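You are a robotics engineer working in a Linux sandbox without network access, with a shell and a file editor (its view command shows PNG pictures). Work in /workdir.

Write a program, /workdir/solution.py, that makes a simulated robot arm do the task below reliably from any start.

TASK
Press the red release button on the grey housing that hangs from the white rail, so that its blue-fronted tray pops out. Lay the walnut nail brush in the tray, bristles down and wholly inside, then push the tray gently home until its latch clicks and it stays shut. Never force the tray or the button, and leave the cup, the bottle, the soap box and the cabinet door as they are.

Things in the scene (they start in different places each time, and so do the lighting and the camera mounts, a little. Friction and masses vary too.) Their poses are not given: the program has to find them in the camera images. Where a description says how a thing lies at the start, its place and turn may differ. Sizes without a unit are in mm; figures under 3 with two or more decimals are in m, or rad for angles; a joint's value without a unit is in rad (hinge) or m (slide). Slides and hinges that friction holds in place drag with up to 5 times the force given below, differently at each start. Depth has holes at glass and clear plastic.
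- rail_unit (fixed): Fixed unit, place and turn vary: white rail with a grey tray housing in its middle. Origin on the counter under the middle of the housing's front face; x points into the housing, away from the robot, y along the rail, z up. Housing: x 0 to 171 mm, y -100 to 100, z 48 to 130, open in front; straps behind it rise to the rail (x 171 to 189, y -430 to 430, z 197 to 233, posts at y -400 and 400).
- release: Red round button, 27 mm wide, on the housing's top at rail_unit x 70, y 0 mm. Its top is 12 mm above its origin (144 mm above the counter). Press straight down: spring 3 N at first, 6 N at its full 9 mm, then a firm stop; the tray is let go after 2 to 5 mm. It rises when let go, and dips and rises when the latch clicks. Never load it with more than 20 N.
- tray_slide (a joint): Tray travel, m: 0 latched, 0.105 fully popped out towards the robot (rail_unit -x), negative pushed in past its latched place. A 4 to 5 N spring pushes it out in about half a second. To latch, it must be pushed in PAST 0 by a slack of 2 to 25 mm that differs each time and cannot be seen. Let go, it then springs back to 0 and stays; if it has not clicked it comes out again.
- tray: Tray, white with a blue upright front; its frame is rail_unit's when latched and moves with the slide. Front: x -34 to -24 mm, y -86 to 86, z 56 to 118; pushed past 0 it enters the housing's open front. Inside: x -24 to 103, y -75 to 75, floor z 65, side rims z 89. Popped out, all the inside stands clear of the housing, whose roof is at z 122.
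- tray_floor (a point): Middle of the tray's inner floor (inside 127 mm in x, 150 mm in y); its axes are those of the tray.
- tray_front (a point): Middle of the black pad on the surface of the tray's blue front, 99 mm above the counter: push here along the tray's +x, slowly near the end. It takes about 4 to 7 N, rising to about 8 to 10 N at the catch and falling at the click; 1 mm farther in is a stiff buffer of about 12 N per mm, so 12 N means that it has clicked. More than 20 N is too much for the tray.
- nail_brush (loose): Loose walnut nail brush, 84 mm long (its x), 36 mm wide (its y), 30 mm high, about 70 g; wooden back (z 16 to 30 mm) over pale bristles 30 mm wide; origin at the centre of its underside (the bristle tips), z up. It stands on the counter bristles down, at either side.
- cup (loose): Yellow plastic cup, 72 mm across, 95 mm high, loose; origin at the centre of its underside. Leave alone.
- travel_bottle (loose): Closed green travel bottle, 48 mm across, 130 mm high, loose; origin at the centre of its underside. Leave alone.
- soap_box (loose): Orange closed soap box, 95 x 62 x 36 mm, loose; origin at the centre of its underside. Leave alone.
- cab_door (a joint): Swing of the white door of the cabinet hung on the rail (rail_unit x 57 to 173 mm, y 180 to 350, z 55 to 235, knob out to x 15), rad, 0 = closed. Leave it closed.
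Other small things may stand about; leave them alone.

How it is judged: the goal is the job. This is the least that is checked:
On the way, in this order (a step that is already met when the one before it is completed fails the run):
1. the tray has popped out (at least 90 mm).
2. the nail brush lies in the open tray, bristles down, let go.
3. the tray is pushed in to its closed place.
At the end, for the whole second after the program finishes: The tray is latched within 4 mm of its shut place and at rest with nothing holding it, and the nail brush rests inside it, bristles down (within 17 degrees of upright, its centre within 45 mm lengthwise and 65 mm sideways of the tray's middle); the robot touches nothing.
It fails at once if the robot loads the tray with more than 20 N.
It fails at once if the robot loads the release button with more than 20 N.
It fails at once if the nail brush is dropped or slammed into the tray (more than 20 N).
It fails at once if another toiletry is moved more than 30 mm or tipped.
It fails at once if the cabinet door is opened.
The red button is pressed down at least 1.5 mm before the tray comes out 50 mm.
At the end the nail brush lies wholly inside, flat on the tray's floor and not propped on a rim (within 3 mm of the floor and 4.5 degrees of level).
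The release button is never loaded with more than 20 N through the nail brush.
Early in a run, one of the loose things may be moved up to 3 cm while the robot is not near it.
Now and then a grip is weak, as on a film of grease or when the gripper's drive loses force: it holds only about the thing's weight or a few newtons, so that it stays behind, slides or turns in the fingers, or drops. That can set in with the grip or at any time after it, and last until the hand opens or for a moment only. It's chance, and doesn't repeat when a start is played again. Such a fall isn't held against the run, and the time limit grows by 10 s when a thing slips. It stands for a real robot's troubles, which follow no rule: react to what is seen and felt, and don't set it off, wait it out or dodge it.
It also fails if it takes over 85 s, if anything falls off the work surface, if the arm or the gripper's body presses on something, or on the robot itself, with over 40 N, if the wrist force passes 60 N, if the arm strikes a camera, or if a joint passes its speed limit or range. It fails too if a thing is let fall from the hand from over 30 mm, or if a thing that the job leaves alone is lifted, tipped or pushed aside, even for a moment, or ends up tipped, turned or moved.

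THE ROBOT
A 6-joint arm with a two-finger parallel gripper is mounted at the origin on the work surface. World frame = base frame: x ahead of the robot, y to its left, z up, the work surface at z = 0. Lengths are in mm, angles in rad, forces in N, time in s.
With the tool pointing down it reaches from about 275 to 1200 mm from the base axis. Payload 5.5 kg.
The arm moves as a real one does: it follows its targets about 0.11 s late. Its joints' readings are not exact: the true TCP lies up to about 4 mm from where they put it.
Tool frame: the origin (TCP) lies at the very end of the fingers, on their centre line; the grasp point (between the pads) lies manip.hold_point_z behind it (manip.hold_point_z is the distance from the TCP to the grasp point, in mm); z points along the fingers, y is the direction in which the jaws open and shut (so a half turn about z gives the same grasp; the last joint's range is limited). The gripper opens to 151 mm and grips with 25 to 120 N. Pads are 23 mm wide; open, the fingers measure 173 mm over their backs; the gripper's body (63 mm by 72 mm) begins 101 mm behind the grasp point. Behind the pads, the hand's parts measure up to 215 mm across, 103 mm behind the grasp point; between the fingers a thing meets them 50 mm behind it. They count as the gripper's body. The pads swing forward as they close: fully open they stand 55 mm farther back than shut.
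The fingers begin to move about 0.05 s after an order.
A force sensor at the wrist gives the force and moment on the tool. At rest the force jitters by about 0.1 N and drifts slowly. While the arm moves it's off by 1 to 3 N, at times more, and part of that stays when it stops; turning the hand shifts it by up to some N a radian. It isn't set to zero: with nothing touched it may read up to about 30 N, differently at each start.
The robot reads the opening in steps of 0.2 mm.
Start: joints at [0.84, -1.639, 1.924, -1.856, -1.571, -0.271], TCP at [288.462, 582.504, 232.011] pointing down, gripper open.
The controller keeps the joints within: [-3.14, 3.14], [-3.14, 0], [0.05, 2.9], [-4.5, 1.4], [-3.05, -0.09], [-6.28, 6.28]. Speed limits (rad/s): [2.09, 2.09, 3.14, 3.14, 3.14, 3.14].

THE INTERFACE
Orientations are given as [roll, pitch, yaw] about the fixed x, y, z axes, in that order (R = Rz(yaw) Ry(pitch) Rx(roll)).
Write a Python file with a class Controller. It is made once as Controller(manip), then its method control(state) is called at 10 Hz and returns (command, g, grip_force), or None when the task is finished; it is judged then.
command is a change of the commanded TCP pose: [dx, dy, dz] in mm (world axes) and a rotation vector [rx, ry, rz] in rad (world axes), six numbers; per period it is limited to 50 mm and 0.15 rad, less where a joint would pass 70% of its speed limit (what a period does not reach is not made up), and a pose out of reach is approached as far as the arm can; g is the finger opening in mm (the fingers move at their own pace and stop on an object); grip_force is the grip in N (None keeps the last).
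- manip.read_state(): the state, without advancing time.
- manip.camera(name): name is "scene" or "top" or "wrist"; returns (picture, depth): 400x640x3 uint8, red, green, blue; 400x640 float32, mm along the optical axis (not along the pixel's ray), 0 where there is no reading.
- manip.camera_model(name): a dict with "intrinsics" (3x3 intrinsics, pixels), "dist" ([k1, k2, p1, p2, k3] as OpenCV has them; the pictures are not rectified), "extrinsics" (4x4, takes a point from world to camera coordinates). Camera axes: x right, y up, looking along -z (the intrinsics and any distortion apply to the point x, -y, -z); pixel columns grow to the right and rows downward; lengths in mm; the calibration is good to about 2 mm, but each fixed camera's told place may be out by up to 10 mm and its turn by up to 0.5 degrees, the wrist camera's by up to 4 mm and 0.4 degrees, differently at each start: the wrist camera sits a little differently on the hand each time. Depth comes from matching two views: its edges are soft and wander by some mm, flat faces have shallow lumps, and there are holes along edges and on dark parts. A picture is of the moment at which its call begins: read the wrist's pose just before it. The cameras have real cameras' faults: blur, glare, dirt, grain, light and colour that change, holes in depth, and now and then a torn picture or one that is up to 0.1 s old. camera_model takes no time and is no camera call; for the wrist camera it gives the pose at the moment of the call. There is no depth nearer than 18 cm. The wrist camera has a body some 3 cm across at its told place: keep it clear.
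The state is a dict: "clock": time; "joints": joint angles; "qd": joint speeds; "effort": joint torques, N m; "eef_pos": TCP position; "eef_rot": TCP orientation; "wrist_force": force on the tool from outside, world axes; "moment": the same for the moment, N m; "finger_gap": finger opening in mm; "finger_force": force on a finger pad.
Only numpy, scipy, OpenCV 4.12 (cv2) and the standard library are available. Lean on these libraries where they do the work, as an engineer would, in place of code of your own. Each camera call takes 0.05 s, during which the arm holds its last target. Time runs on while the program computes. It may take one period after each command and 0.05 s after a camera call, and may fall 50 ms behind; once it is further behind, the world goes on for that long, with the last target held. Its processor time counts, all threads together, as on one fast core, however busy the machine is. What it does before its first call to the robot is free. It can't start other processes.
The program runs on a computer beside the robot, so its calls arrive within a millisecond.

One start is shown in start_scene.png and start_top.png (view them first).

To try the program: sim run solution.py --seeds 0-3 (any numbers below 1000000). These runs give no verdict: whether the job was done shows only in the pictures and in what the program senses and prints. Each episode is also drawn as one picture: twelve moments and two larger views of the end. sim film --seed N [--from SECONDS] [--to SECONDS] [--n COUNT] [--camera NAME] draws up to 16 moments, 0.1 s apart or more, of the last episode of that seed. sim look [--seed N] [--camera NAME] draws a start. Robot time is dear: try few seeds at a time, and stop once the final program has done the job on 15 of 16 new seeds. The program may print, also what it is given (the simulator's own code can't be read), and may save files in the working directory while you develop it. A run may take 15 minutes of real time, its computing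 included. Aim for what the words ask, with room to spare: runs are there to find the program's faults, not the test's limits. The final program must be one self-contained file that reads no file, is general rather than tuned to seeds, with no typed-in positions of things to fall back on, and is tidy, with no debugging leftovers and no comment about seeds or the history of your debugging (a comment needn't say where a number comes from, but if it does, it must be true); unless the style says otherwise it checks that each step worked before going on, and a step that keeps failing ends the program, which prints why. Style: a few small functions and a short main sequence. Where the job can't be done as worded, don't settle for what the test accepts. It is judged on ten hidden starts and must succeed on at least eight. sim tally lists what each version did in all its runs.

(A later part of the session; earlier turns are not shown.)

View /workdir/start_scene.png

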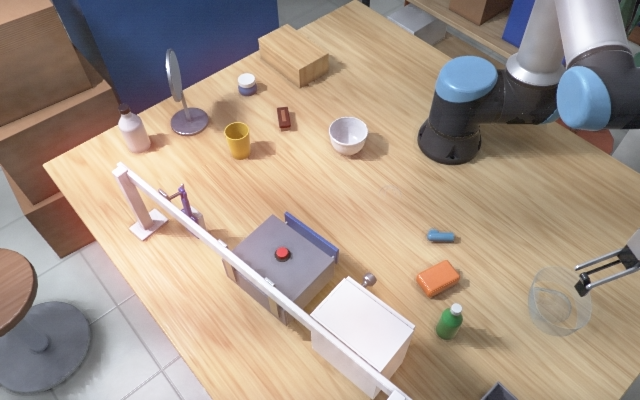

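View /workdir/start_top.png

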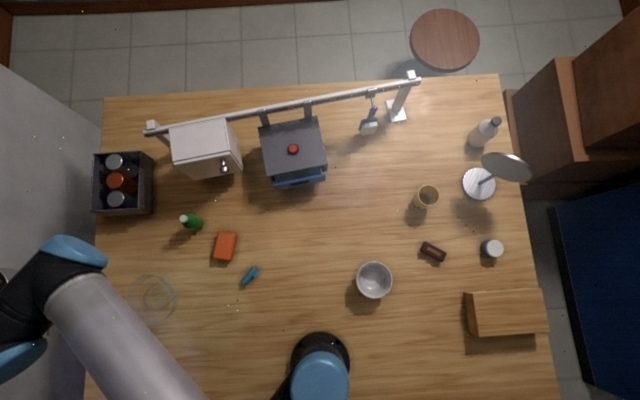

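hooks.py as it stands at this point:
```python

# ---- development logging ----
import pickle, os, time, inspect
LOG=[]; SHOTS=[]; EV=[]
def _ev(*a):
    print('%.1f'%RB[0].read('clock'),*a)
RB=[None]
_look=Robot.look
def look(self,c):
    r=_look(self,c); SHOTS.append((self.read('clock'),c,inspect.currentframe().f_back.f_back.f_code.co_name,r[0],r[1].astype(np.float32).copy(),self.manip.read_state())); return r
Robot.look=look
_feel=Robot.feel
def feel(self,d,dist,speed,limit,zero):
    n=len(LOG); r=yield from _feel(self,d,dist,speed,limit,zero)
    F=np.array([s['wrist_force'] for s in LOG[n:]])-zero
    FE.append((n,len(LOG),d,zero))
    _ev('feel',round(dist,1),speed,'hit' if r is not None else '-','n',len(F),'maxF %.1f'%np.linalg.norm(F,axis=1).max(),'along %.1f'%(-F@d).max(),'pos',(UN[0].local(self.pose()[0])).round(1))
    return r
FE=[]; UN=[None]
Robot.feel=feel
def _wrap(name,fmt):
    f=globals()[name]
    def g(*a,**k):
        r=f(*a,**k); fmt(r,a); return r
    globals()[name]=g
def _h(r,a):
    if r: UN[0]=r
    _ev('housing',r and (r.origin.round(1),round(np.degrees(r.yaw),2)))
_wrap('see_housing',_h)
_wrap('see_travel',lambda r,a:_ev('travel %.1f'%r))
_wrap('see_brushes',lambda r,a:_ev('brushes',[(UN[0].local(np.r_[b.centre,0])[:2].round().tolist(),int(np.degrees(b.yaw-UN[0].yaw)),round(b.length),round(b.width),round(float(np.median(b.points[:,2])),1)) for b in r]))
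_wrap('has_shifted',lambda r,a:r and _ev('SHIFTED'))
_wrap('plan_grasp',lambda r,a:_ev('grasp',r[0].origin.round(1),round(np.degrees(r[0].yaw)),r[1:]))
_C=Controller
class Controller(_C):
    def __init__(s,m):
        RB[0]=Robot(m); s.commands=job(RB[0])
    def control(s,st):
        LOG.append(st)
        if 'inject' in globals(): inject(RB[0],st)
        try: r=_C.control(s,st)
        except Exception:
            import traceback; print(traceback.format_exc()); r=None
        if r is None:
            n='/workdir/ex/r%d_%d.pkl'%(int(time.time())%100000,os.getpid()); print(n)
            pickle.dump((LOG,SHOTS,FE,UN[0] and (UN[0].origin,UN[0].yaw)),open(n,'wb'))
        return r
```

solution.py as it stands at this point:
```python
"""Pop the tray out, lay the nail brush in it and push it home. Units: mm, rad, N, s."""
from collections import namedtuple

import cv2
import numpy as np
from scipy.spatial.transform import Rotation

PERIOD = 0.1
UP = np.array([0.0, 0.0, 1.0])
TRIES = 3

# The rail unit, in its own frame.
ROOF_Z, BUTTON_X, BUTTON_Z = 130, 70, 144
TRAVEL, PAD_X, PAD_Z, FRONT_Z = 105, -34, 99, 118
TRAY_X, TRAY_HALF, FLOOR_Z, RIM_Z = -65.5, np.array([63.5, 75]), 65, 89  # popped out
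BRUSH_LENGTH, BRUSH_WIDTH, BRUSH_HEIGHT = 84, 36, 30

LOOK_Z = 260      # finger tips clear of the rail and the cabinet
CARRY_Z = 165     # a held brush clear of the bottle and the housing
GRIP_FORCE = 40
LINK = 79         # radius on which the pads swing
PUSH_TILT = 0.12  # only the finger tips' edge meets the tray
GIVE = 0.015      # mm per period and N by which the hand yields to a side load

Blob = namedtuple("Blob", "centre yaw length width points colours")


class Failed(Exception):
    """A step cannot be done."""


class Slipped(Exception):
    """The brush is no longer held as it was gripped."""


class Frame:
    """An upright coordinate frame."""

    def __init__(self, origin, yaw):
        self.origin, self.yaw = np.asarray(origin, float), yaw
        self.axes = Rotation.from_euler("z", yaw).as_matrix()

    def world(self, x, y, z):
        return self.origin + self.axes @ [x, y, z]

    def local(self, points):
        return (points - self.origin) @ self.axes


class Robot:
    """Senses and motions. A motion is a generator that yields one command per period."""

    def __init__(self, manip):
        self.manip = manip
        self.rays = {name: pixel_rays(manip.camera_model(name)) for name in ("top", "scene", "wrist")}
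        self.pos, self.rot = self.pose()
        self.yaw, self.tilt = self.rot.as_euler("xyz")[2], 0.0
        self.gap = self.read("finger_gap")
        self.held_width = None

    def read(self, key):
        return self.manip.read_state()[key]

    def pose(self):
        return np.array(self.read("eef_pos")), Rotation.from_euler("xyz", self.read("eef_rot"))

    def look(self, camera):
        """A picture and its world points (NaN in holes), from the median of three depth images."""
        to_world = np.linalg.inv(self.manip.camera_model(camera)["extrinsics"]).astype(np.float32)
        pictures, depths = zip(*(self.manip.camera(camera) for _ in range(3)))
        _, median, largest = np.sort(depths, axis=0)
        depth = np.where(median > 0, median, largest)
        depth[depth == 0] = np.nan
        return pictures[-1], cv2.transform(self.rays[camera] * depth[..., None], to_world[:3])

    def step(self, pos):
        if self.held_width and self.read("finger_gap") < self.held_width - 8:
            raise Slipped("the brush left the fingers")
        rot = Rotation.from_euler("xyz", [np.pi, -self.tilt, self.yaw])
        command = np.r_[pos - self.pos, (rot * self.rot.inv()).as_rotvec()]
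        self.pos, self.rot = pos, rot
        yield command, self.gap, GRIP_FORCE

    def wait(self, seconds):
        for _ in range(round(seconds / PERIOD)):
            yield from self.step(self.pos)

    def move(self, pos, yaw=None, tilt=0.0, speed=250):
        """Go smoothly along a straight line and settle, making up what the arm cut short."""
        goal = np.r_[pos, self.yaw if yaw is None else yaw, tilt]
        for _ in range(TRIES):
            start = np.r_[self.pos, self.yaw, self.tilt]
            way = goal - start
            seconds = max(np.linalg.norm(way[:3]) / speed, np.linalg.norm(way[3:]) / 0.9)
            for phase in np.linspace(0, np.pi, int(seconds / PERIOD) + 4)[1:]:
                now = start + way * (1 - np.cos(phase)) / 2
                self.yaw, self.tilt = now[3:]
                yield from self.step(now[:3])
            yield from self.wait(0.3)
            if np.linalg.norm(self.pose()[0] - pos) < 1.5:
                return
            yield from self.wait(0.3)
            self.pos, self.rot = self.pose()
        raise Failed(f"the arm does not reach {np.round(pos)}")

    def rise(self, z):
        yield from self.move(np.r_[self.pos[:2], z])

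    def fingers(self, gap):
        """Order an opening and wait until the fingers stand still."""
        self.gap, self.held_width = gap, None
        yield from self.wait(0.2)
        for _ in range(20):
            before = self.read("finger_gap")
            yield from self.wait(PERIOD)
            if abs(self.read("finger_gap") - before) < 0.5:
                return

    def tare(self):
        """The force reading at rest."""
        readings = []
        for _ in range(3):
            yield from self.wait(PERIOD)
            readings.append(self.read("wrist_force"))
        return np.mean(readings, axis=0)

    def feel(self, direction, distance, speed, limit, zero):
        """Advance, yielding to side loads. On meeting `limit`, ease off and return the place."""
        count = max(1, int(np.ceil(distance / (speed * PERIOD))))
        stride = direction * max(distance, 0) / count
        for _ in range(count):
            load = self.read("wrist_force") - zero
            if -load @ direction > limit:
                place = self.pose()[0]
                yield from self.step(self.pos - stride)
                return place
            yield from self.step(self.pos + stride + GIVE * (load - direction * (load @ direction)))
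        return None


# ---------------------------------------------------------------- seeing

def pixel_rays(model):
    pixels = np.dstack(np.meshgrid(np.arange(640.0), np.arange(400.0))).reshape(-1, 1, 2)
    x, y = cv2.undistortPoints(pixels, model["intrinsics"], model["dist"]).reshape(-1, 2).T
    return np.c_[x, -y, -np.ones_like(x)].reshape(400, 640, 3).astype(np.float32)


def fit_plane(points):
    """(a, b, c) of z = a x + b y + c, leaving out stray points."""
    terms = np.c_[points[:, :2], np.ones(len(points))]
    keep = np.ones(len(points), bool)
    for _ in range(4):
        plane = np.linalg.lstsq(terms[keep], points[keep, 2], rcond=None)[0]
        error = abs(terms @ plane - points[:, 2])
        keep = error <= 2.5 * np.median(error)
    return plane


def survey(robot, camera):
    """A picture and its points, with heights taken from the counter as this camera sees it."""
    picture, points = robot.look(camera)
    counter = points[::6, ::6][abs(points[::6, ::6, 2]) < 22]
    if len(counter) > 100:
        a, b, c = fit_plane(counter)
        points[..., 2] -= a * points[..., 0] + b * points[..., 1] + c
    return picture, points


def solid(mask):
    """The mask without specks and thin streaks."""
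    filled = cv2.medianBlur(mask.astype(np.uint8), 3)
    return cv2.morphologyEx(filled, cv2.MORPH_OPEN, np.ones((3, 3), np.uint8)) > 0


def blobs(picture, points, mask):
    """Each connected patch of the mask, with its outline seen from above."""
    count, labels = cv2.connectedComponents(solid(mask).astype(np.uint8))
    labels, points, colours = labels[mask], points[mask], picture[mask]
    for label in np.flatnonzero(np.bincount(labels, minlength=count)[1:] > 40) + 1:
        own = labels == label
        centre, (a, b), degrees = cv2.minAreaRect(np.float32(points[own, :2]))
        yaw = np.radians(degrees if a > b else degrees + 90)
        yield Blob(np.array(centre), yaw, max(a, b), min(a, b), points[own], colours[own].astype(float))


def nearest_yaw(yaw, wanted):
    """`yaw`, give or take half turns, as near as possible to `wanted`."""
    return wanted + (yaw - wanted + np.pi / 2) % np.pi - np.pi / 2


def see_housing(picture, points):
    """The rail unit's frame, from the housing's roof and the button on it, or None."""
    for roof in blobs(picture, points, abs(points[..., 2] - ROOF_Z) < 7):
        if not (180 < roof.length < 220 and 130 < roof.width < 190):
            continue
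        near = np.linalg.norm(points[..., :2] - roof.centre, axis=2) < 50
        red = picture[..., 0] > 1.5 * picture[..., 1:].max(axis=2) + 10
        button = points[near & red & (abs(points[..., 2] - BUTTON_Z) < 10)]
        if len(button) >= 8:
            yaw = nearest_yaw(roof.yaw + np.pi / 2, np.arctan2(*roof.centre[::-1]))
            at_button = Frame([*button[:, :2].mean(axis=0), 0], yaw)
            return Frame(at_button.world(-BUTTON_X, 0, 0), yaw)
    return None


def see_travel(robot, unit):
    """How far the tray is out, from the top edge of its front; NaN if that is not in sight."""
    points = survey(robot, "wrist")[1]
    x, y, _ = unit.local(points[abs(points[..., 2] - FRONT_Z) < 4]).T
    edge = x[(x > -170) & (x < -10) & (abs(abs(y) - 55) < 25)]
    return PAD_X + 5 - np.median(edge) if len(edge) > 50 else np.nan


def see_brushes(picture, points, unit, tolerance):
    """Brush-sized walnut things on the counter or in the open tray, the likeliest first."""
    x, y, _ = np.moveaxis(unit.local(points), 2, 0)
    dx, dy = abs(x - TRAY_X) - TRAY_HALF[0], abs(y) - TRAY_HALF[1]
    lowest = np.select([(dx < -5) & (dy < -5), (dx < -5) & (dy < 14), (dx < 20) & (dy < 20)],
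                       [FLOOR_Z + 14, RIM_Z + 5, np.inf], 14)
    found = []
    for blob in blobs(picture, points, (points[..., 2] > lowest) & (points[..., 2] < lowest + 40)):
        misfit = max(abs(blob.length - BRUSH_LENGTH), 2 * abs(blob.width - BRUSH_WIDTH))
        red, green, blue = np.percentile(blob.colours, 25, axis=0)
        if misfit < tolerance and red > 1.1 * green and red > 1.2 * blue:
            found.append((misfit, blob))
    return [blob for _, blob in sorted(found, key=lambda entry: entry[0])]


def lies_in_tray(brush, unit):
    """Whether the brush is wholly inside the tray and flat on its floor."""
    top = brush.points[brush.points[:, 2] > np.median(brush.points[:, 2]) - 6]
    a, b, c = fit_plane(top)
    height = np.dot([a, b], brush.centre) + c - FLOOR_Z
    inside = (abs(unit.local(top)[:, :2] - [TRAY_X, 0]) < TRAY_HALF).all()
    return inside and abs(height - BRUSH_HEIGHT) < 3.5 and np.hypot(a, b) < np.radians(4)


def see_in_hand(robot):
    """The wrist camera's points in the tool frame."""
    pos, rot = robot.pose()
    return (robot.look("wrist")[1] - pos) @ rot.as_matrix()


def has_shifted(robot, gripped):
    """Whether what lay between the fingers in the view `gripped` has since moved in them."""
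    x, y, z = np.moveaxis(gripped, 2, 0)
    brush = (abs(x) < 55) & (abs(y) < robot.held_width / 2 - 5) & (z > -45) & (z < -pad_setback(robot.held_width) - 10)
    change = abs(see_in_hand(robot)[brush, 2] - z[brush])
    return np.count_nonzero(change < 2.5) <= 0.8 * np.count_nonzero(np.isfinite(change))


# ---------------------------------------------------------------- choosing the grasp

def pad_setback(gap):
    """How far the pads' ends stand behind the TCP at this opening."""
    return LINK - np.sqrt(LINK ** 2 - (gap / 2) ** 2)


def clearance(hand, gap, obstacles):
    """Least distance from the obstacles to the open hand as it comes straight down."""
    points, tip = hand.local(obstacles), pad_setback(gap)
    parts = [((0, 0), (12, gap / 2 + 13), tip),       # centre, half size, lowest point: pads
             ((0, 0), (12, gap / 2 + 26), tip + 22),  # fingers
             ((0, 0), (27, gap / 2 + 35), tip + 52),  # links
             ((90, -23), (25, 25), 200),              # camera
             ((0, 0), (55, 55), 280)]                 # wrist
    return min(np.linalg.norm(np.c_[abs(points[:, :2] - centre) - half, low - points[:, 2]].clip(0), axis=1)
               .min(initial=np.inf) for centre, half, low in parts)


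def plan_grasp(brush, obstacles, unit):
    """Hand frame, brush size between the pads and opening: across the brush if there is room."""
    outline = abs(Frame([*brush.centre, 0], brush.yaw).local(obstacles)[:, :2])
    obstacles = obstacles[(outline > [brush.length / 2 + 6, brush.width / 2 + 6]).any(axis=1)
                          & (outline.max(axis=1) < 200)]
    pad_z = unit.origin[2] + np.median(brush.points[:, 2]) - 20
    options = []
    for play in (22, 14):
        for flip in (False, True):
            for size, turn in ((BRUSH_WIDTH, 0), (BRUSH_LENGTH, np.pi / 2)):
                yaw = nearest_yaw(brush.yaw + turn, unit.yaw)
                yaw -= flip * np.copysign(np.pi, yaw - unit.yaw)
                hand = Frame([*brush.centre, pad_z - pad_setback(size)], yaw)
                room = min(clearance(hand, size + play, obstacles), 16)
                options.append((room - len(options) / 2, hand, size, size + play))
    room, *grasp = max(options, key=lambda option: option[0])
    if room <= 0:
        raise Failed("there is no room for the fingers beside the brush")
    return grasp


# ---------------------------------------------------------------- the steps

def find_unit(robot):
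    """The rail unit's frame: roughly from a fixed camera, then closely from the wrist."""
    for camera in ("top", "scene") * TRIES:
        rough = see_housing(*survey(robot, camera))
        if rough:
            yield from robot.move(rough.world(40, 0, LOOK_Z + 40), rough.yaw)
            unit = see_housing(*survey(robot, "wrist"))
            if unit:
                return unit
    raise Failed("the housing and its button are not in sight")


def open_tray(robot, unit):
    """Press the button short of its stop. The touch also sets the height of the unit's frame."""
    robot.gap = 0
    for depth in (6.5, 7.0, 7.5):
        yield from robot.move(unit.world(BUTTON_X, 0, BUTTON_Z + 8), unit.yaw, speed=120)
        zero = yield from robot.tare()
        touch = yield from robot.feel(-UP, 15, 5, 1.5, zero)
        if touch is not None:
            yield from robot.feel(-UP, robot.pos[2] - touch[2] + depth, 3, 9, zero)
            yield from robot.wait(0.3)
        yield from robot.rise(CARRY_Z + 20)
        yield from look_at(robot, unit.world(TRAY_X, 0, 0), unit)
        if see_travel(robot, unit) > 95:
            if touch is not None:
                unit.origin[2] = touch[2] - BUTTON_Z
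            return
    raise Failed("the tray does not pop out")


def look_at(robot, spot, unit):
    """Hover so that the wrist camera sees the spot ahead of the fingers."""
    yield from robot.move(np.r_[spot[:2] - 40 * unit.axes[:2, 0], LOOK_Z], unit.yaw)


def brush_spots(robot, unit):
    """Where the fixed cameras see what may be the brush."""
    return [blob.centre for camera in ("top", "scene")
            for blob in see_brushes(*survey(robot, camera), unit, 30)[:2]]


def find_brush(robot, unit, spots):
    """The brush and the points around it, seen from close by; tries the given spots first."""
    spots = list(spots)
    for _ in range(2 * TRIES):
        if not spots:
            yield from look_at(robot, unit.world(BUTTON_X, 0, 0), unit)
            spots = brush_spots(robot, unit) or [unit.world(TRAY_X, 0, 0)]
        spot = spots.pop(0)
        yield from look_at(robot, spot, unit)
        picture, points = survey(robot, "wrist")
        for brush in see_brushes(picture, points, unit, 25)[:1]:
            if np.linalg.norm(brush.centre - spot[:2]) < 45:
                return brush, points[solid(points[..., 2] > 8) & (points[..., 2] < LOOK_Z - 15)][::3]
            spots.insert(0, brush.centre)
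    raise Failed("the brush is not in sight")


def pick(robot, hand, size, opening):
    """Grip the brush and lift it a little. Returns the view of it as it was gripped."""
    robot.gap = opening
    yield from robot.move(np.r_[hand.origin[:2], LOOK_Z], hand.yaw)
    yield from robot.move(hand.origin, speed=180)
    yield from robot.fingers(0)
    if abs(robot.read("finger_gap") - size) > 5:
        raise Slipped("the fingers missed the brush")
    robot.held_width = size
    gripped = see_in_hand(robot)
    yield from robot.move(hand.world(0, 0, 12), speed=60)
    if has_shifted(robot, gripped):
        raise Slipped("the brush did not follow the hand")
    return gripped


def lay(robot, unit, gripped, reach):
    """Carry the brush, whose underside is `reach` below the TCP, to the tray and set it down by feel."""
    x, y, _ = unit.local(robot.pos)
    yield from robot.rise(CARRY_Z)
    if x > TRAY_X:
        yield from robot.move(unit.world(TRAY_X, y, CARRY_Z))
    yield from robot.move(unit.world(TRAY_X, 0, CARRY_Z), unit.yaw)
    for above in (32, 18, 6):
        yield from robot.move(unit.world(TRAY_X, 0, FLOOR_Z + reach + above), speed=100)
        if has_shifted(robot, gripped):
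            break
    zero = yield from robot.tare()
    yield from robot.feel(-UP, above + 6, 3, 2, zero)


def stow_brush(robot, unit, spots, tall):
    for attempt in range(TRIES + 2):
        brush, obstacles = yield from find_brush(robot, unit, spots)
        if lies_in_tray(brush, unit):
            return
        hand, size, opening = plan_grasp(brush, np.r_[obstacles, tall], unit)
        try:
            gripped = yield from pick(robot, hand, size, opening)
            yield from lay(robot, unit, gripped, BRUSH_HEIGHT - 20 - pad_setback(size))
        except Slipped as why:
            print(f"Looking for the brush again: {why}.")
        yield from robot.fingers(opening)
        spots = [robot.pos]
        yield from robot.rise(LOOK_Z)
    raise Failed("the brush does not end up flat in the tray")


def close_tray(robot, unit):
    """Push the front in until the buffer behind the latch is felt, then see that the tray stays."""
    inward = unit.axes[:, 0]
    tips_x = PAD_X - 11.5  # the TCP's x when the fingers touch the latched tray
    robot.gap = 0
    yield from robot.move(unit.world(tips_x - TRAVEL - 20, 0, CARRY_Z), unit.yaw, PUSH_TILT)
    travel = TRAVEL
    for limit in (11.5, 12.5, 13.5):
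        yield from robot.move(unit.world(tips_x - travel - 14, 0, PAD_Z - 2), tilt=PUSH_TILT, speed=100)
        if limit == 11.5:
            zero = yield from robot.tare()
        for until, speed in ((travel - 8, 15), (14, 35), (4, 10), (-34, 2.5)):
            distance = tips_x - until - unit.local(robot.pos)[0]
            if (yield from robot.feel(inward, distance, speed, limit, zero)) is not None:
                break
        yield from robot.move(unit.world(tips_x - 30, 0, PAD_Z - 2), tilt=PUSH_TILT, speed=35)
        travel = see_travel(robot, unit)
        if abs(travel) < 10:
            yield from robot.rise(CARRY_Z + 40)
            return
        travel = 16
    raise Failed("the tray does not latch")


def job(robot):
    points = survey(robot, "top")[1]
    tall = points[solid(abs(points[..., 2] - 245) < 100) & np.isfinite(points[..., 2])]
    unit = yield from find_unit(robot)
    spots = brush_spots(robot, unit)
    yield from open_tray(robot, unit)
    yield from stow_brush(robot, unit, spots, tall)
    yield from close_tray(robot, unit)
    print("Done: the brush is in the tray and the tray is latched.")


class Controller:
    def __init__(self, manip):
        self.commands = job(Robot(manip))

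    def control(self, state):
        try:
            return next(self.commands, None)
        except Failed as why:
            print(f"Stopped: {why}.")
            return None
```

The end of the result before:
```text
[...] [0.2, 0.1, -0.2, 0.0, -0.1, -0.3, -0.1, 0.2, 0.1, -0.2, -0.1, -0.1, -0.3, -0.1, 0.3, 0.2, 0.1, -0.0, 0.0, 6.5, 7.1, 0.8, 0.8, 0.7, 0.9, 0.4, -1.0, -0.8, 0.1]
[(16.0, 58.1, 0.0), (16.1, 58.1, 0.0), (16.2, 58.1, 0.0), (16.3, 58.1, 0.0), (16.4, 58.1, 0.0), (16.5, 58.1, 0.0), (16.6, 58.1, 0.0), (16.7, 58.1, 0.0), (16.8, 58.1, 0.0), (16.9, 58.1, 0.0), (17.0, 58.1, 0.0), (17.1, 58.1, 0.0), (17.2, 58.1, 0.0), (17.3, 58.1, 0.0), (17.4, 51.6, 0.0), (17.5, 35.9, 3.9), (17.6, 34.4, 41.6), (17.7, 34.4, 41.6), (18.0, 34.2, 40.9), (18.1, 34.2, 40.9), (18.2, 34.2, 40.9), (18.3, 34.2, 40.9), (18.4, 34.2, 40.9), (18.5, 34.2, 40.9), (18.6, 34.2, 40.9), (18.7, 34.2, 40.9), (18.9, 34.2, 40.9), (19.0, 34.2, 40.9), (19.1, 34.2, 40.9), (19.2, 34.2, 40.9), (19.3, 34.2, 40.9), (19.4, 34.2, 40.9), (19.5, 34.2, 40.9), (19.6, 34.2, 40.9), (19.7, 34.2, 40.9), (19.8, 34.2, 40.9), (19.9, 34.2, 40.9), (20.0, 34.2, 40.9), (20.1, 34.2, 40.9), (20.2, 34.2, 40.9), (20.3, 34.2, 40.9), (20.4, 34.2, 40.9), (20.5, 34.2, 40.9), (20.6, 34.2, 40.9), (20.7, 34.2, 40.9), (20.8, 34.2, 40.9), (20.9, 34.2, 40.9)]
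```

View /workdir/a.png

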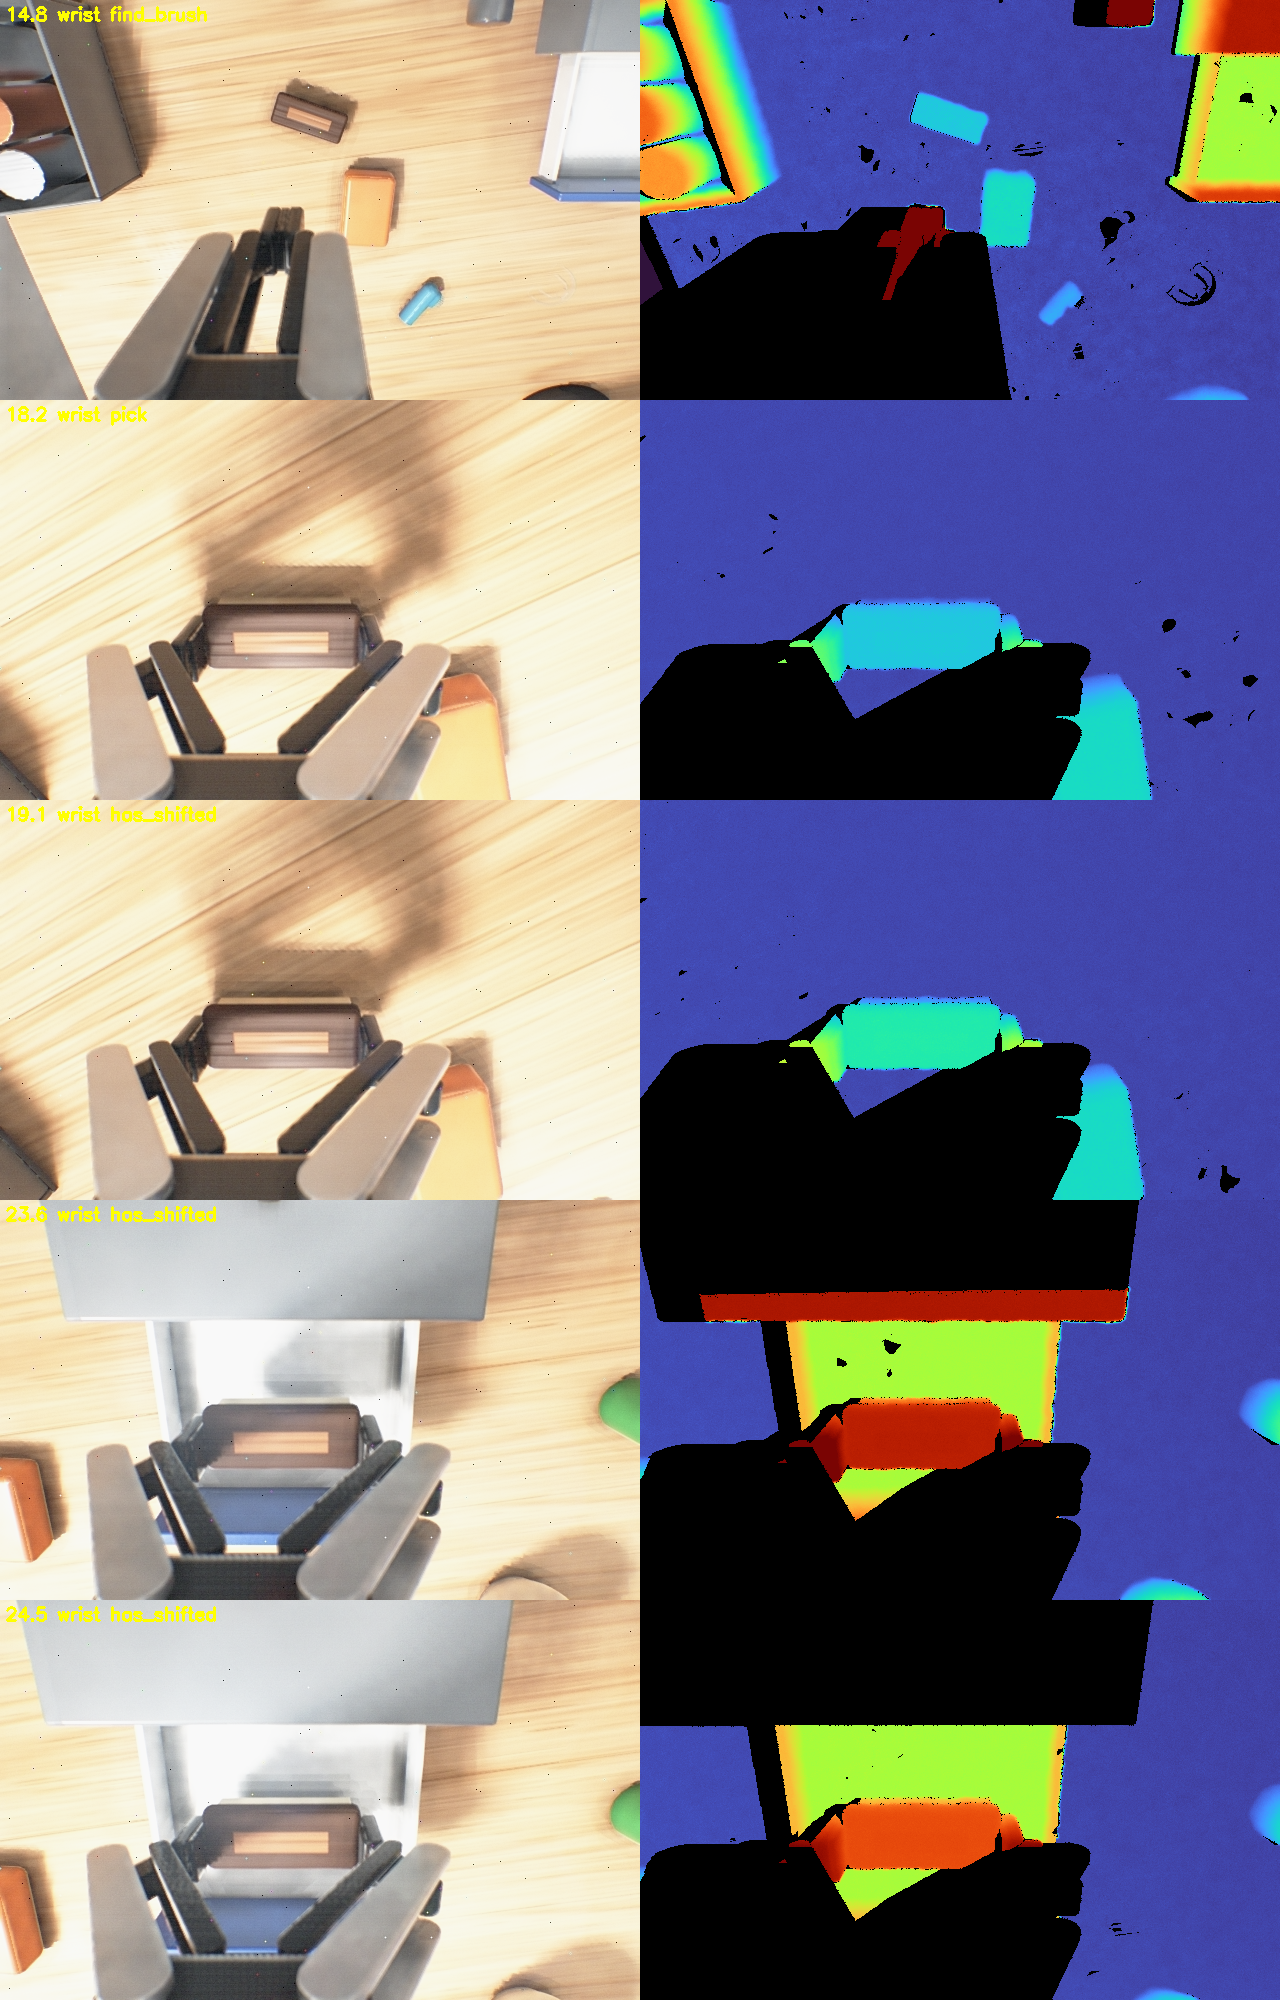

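```bash
cd /workdir; python3 - <<'E'
s=open('solution.py').read()
s=s.replace("""        red, green, blue = np.percentile(blob.colours, 25, axis=0)
        if misfit < tolerance and red > 1.1 * green and red > 1.2 * blue:
""","""        red, _, blue = np.percentile(blob.colours, 15, axis=0)
        face_up = np.hypot(*fit_plane(blob.points)[:2]) < 0.6
        if misfit < tolerance and face_up and 1.1 * blue < red < 0.8 * counter_red:
""").replace("""    found = []
    for blob""","""    counter_red = np.median(picture[abs(points[..., 2]) < 5, 0])
    found = []
    for blob""")
open('solution.py','w').write(s)
h=open('hooks.py').read()
h=h.replace("r[0],r[1].astype(np.float32).copy()","cv2.imencode('.jpg',r[0],[1,95])[1].ravel(),r[1].astype(np.float16)").replace("(LOG,SHOTS,","(LOG,SHOTS[-36:],")
h=h.replace("RB=[None]","RB=[None]; np.set_printoptions(suppress=True,legacy='1.25')")
open('hooks.py','w').write(h)
E
cat > inj.py <<'E'
INJ={'n':0,'t':None}
def inject(r,st):
    if INJ['t'] is not None:
        if st['clock']>INJ['t']+.25:
            if r.held_width: r.gap=0
            INJ['t']=None
        return
    if r.held_width and r.gap==0 and st['finger_gap']>r.held_width-3 and INJ['n']<2:
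        l=UN[0].local(st['eef_pos'])
        if (INJ['n']==0 and l[2]>90) or (INJ['n']==1 and l[2]>150 and abs(l[1])<250):
            INJ['n']+=1; INJ['t']=st['clock']; r.gap=r.held_width+1; _ev('INJECT drop',l.round())
E
rm ex/r*; cat solution.py hooks.py inj.py > devi.py; sim run devi.py --seeds 3-6 | grep -v feel
```

```text
seed 3: ran (58.45 s, 0.05 s of it while the program computed)
  peaks (forces smoothed over 0.04 s; joint_speed as a share of its limit): {'wrist_N': 9.53, 'joint_speed': 0.41}
  printed:
    0.3 housing (array([486.5,  -3. ,   0. ]), 0.77)
    3.6 housing (array([485.9,  -0.9,   0. ]), 1.6)
    3.8 brushes [([-62.0, 426.0], 118, 87, 40, 28.1), ([203.0, -617.0], 40, 64, 27, 33.2), ([-142.0, 281.0], 134, 62, 33, 34.8)]
    3.9 brushes [([-62.0, 431.0], 119, 85, 41, 28.5)]
    12.6 travel 104.0
    15.0 brushes [([-62.0, 430.0], 116, 86, 39, 29.9), ([-167.0, 265.0], 129, 59, 29, 35.4)]
    15.0 grasp [412.1 427.1  -2.6] 28 [84, 106]
    20.2 INJECT drop [-62. 430.  99.]
    Looking for the brush again: the brush left the fingers.
    23.4 brushes [([-46.0, 390.0], 115, 86, 39, 29.9)]
    23.4 grasp [429.2 388.   -2.6] 27 [84, 106]
    30.6 INJECT drop [-65. 231. 165.]
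    Looking for the brush again: the brush left the fingers.
    33.3 brushes [([-153.0, 260.0], 20, 64, 34, 35.9)]
    35.0 brushes []
    37.0 brushes [([201.0, -616.0], 41, 63, 28, 31.5)]
    37.1 brushes []
    40.4 brushes []
    43.6 brushes [([202.0, -614.0], 37, 61, 24, 32.6)]
    43.8 brushes []
    47.0 brushes []
    50.3 brushes [([-141.0, 280.0], 131, 61, 36, 34.1), ([202.0, -614.0], 38, 61, 24, 34.2)]
    50.5 brushes []
    52.6 brushes []
    57.1 brushes []
    Stopped: the brush is not in sight.
    /workdir/ex/r20474_13925.pkl
seed 4: ran (52.72 s, 0.32 s of it while the program computed)
  peaks (forces smoothed over 0.04 s; joint_speed as a share of its limit): {'wrist_N': 9.04, 'joint_speed': 0.52}
  printed:
    0.3 housing (array([564.1,  46.9,   0. ]), -6.71)
    3.6 housing (array([568.4,  45.1,   0. ]), -7.44)
    3.8 brushes [([38.0, -362.0], 64, 91, 40, 27.2), ([217.0, -627.0], 45, 68, 33, 32.4), ([-186.0, 211.0], 134, 60, 28, 36.9)]
    3.9 brushes [([37.0, -363.0], 64, 97, 40, 26.5)]
    12.6 travel 103.6
    14.8 brushes [([39.0, -363.0], 64, 87, 39, 29.8)]
    14.8 grasp [ 559.8 -320.    -2.6] -33 [84, 106]
    19.9 INJECT drop [  39. -363.   99.]
    Looking for the brush again: the brush left the fingers.
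    23.0 brushes [([9.0, -393.0], 65, 87, 39, 29.8)]
    23.1 grasp [ 525.9 -346.1    7.3] 58 [36, 58]
    31.1 INJECT drop [ -65. -233.  165.]
    Looking for the brush again: the brush left the fingers.
    33.9 brushes [([-255.0, -255.0], 118, 88, 31, 42.5)]
    35.8 brushes []
    38.1 brushes [([215.0, -628.0], 47, 66, 29, 34.0)]
    38.2 brushes [([185.0, -419.0], 71, 82, 43, 30.8)]
    41.5 brushes []
    43.0 brushes [([236.0, -620.0], 175, 66, 26, 34.5)]
    44.6 brushes []
    47.9 brushes [([215.0, -626.0], 49, 63, 29, 33.7)]
    48.1 brushes [([-185.0, 206.0], 119, 62, 34, 33.4)]
    51.4 brushes []
    Stopped: the brush is not in sight.
    /workdir/ex/r20469_13926.pkl
seed 5: ran (18.0 s)
  peaks (forces smoothed over 0.04 s; joint_speed as a share of its limit): {'wrist_N': 4.65, 'joint_speed': 0.45}
  printed:
    0.3 housing (array([610.7, -30.5,   0. ]), -4.36)
    3.9 housing (array([615.1, -32.8,   0. ]), -3.97)
    4.0 brushes []
    4.2 brushes [([-323.0, -161.0], 132, 88, 42, 35.8), ([-22.0, -266.0], 167, 84, 47, 26.9)]
    12.8 travel 104.0
    14.8 brushes []
    16.7 brushes [([-28.0, -257.0], 165, 87, 37, 30.0)]
    Stopped: there is no room for the fingers beside the brush.
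    /workdir/ex/r20391_13927.pkl
seed 6: ran (15.77 s, 0.12 s of it while the program computed)
  peaks (forces smoothed over 0.04 s; joint_speed as a share of its limit): {'wrist_N': 4.72, 'joint_speed': 0.35}
  printed:
    0.3 housing (array([547.4,  43.5,   0. ]), -1.73)
    3.5 housing (array([548.,  40.,   0.]), -1.98)
    3.6 brushes [([-99.0, -315.0], 104, 85, 39, 27.1), ([-36.0, -420.0], 28, 66, 38, 38.3), ([184.0, -641.0], 41, 63, 31, 32.5)]
    3.8 brushes [([-92.0, -319.0], 106, 87, 41, 25.3), ([-28.0, -396.0], 159, 69, 48, 33.5), ([196.0, -400.0], 175, 59, 41, 23.9)]
    12.4 travel 103.9
    14.4 brushes [([-103.0, -314.0], 103, 87, 39, 30.0), ([-42.0, -416.0], 8, 60, 43, 35.5)]
    Stopped: there is no room for the fingers beside the brush.
    /workdir/ex/r20387_13928.pkl
seed 3 drawn, picture: /workdir/pics/film_16_3.png
seed 4 drawn, picture: /workdir/pics/film_16_4.png
seed 5 drawn, picture: /workdir/pics/film_16_5.png
seed 6 drawn, picture: /workdir/pics/film_16_6.png
4 run
```

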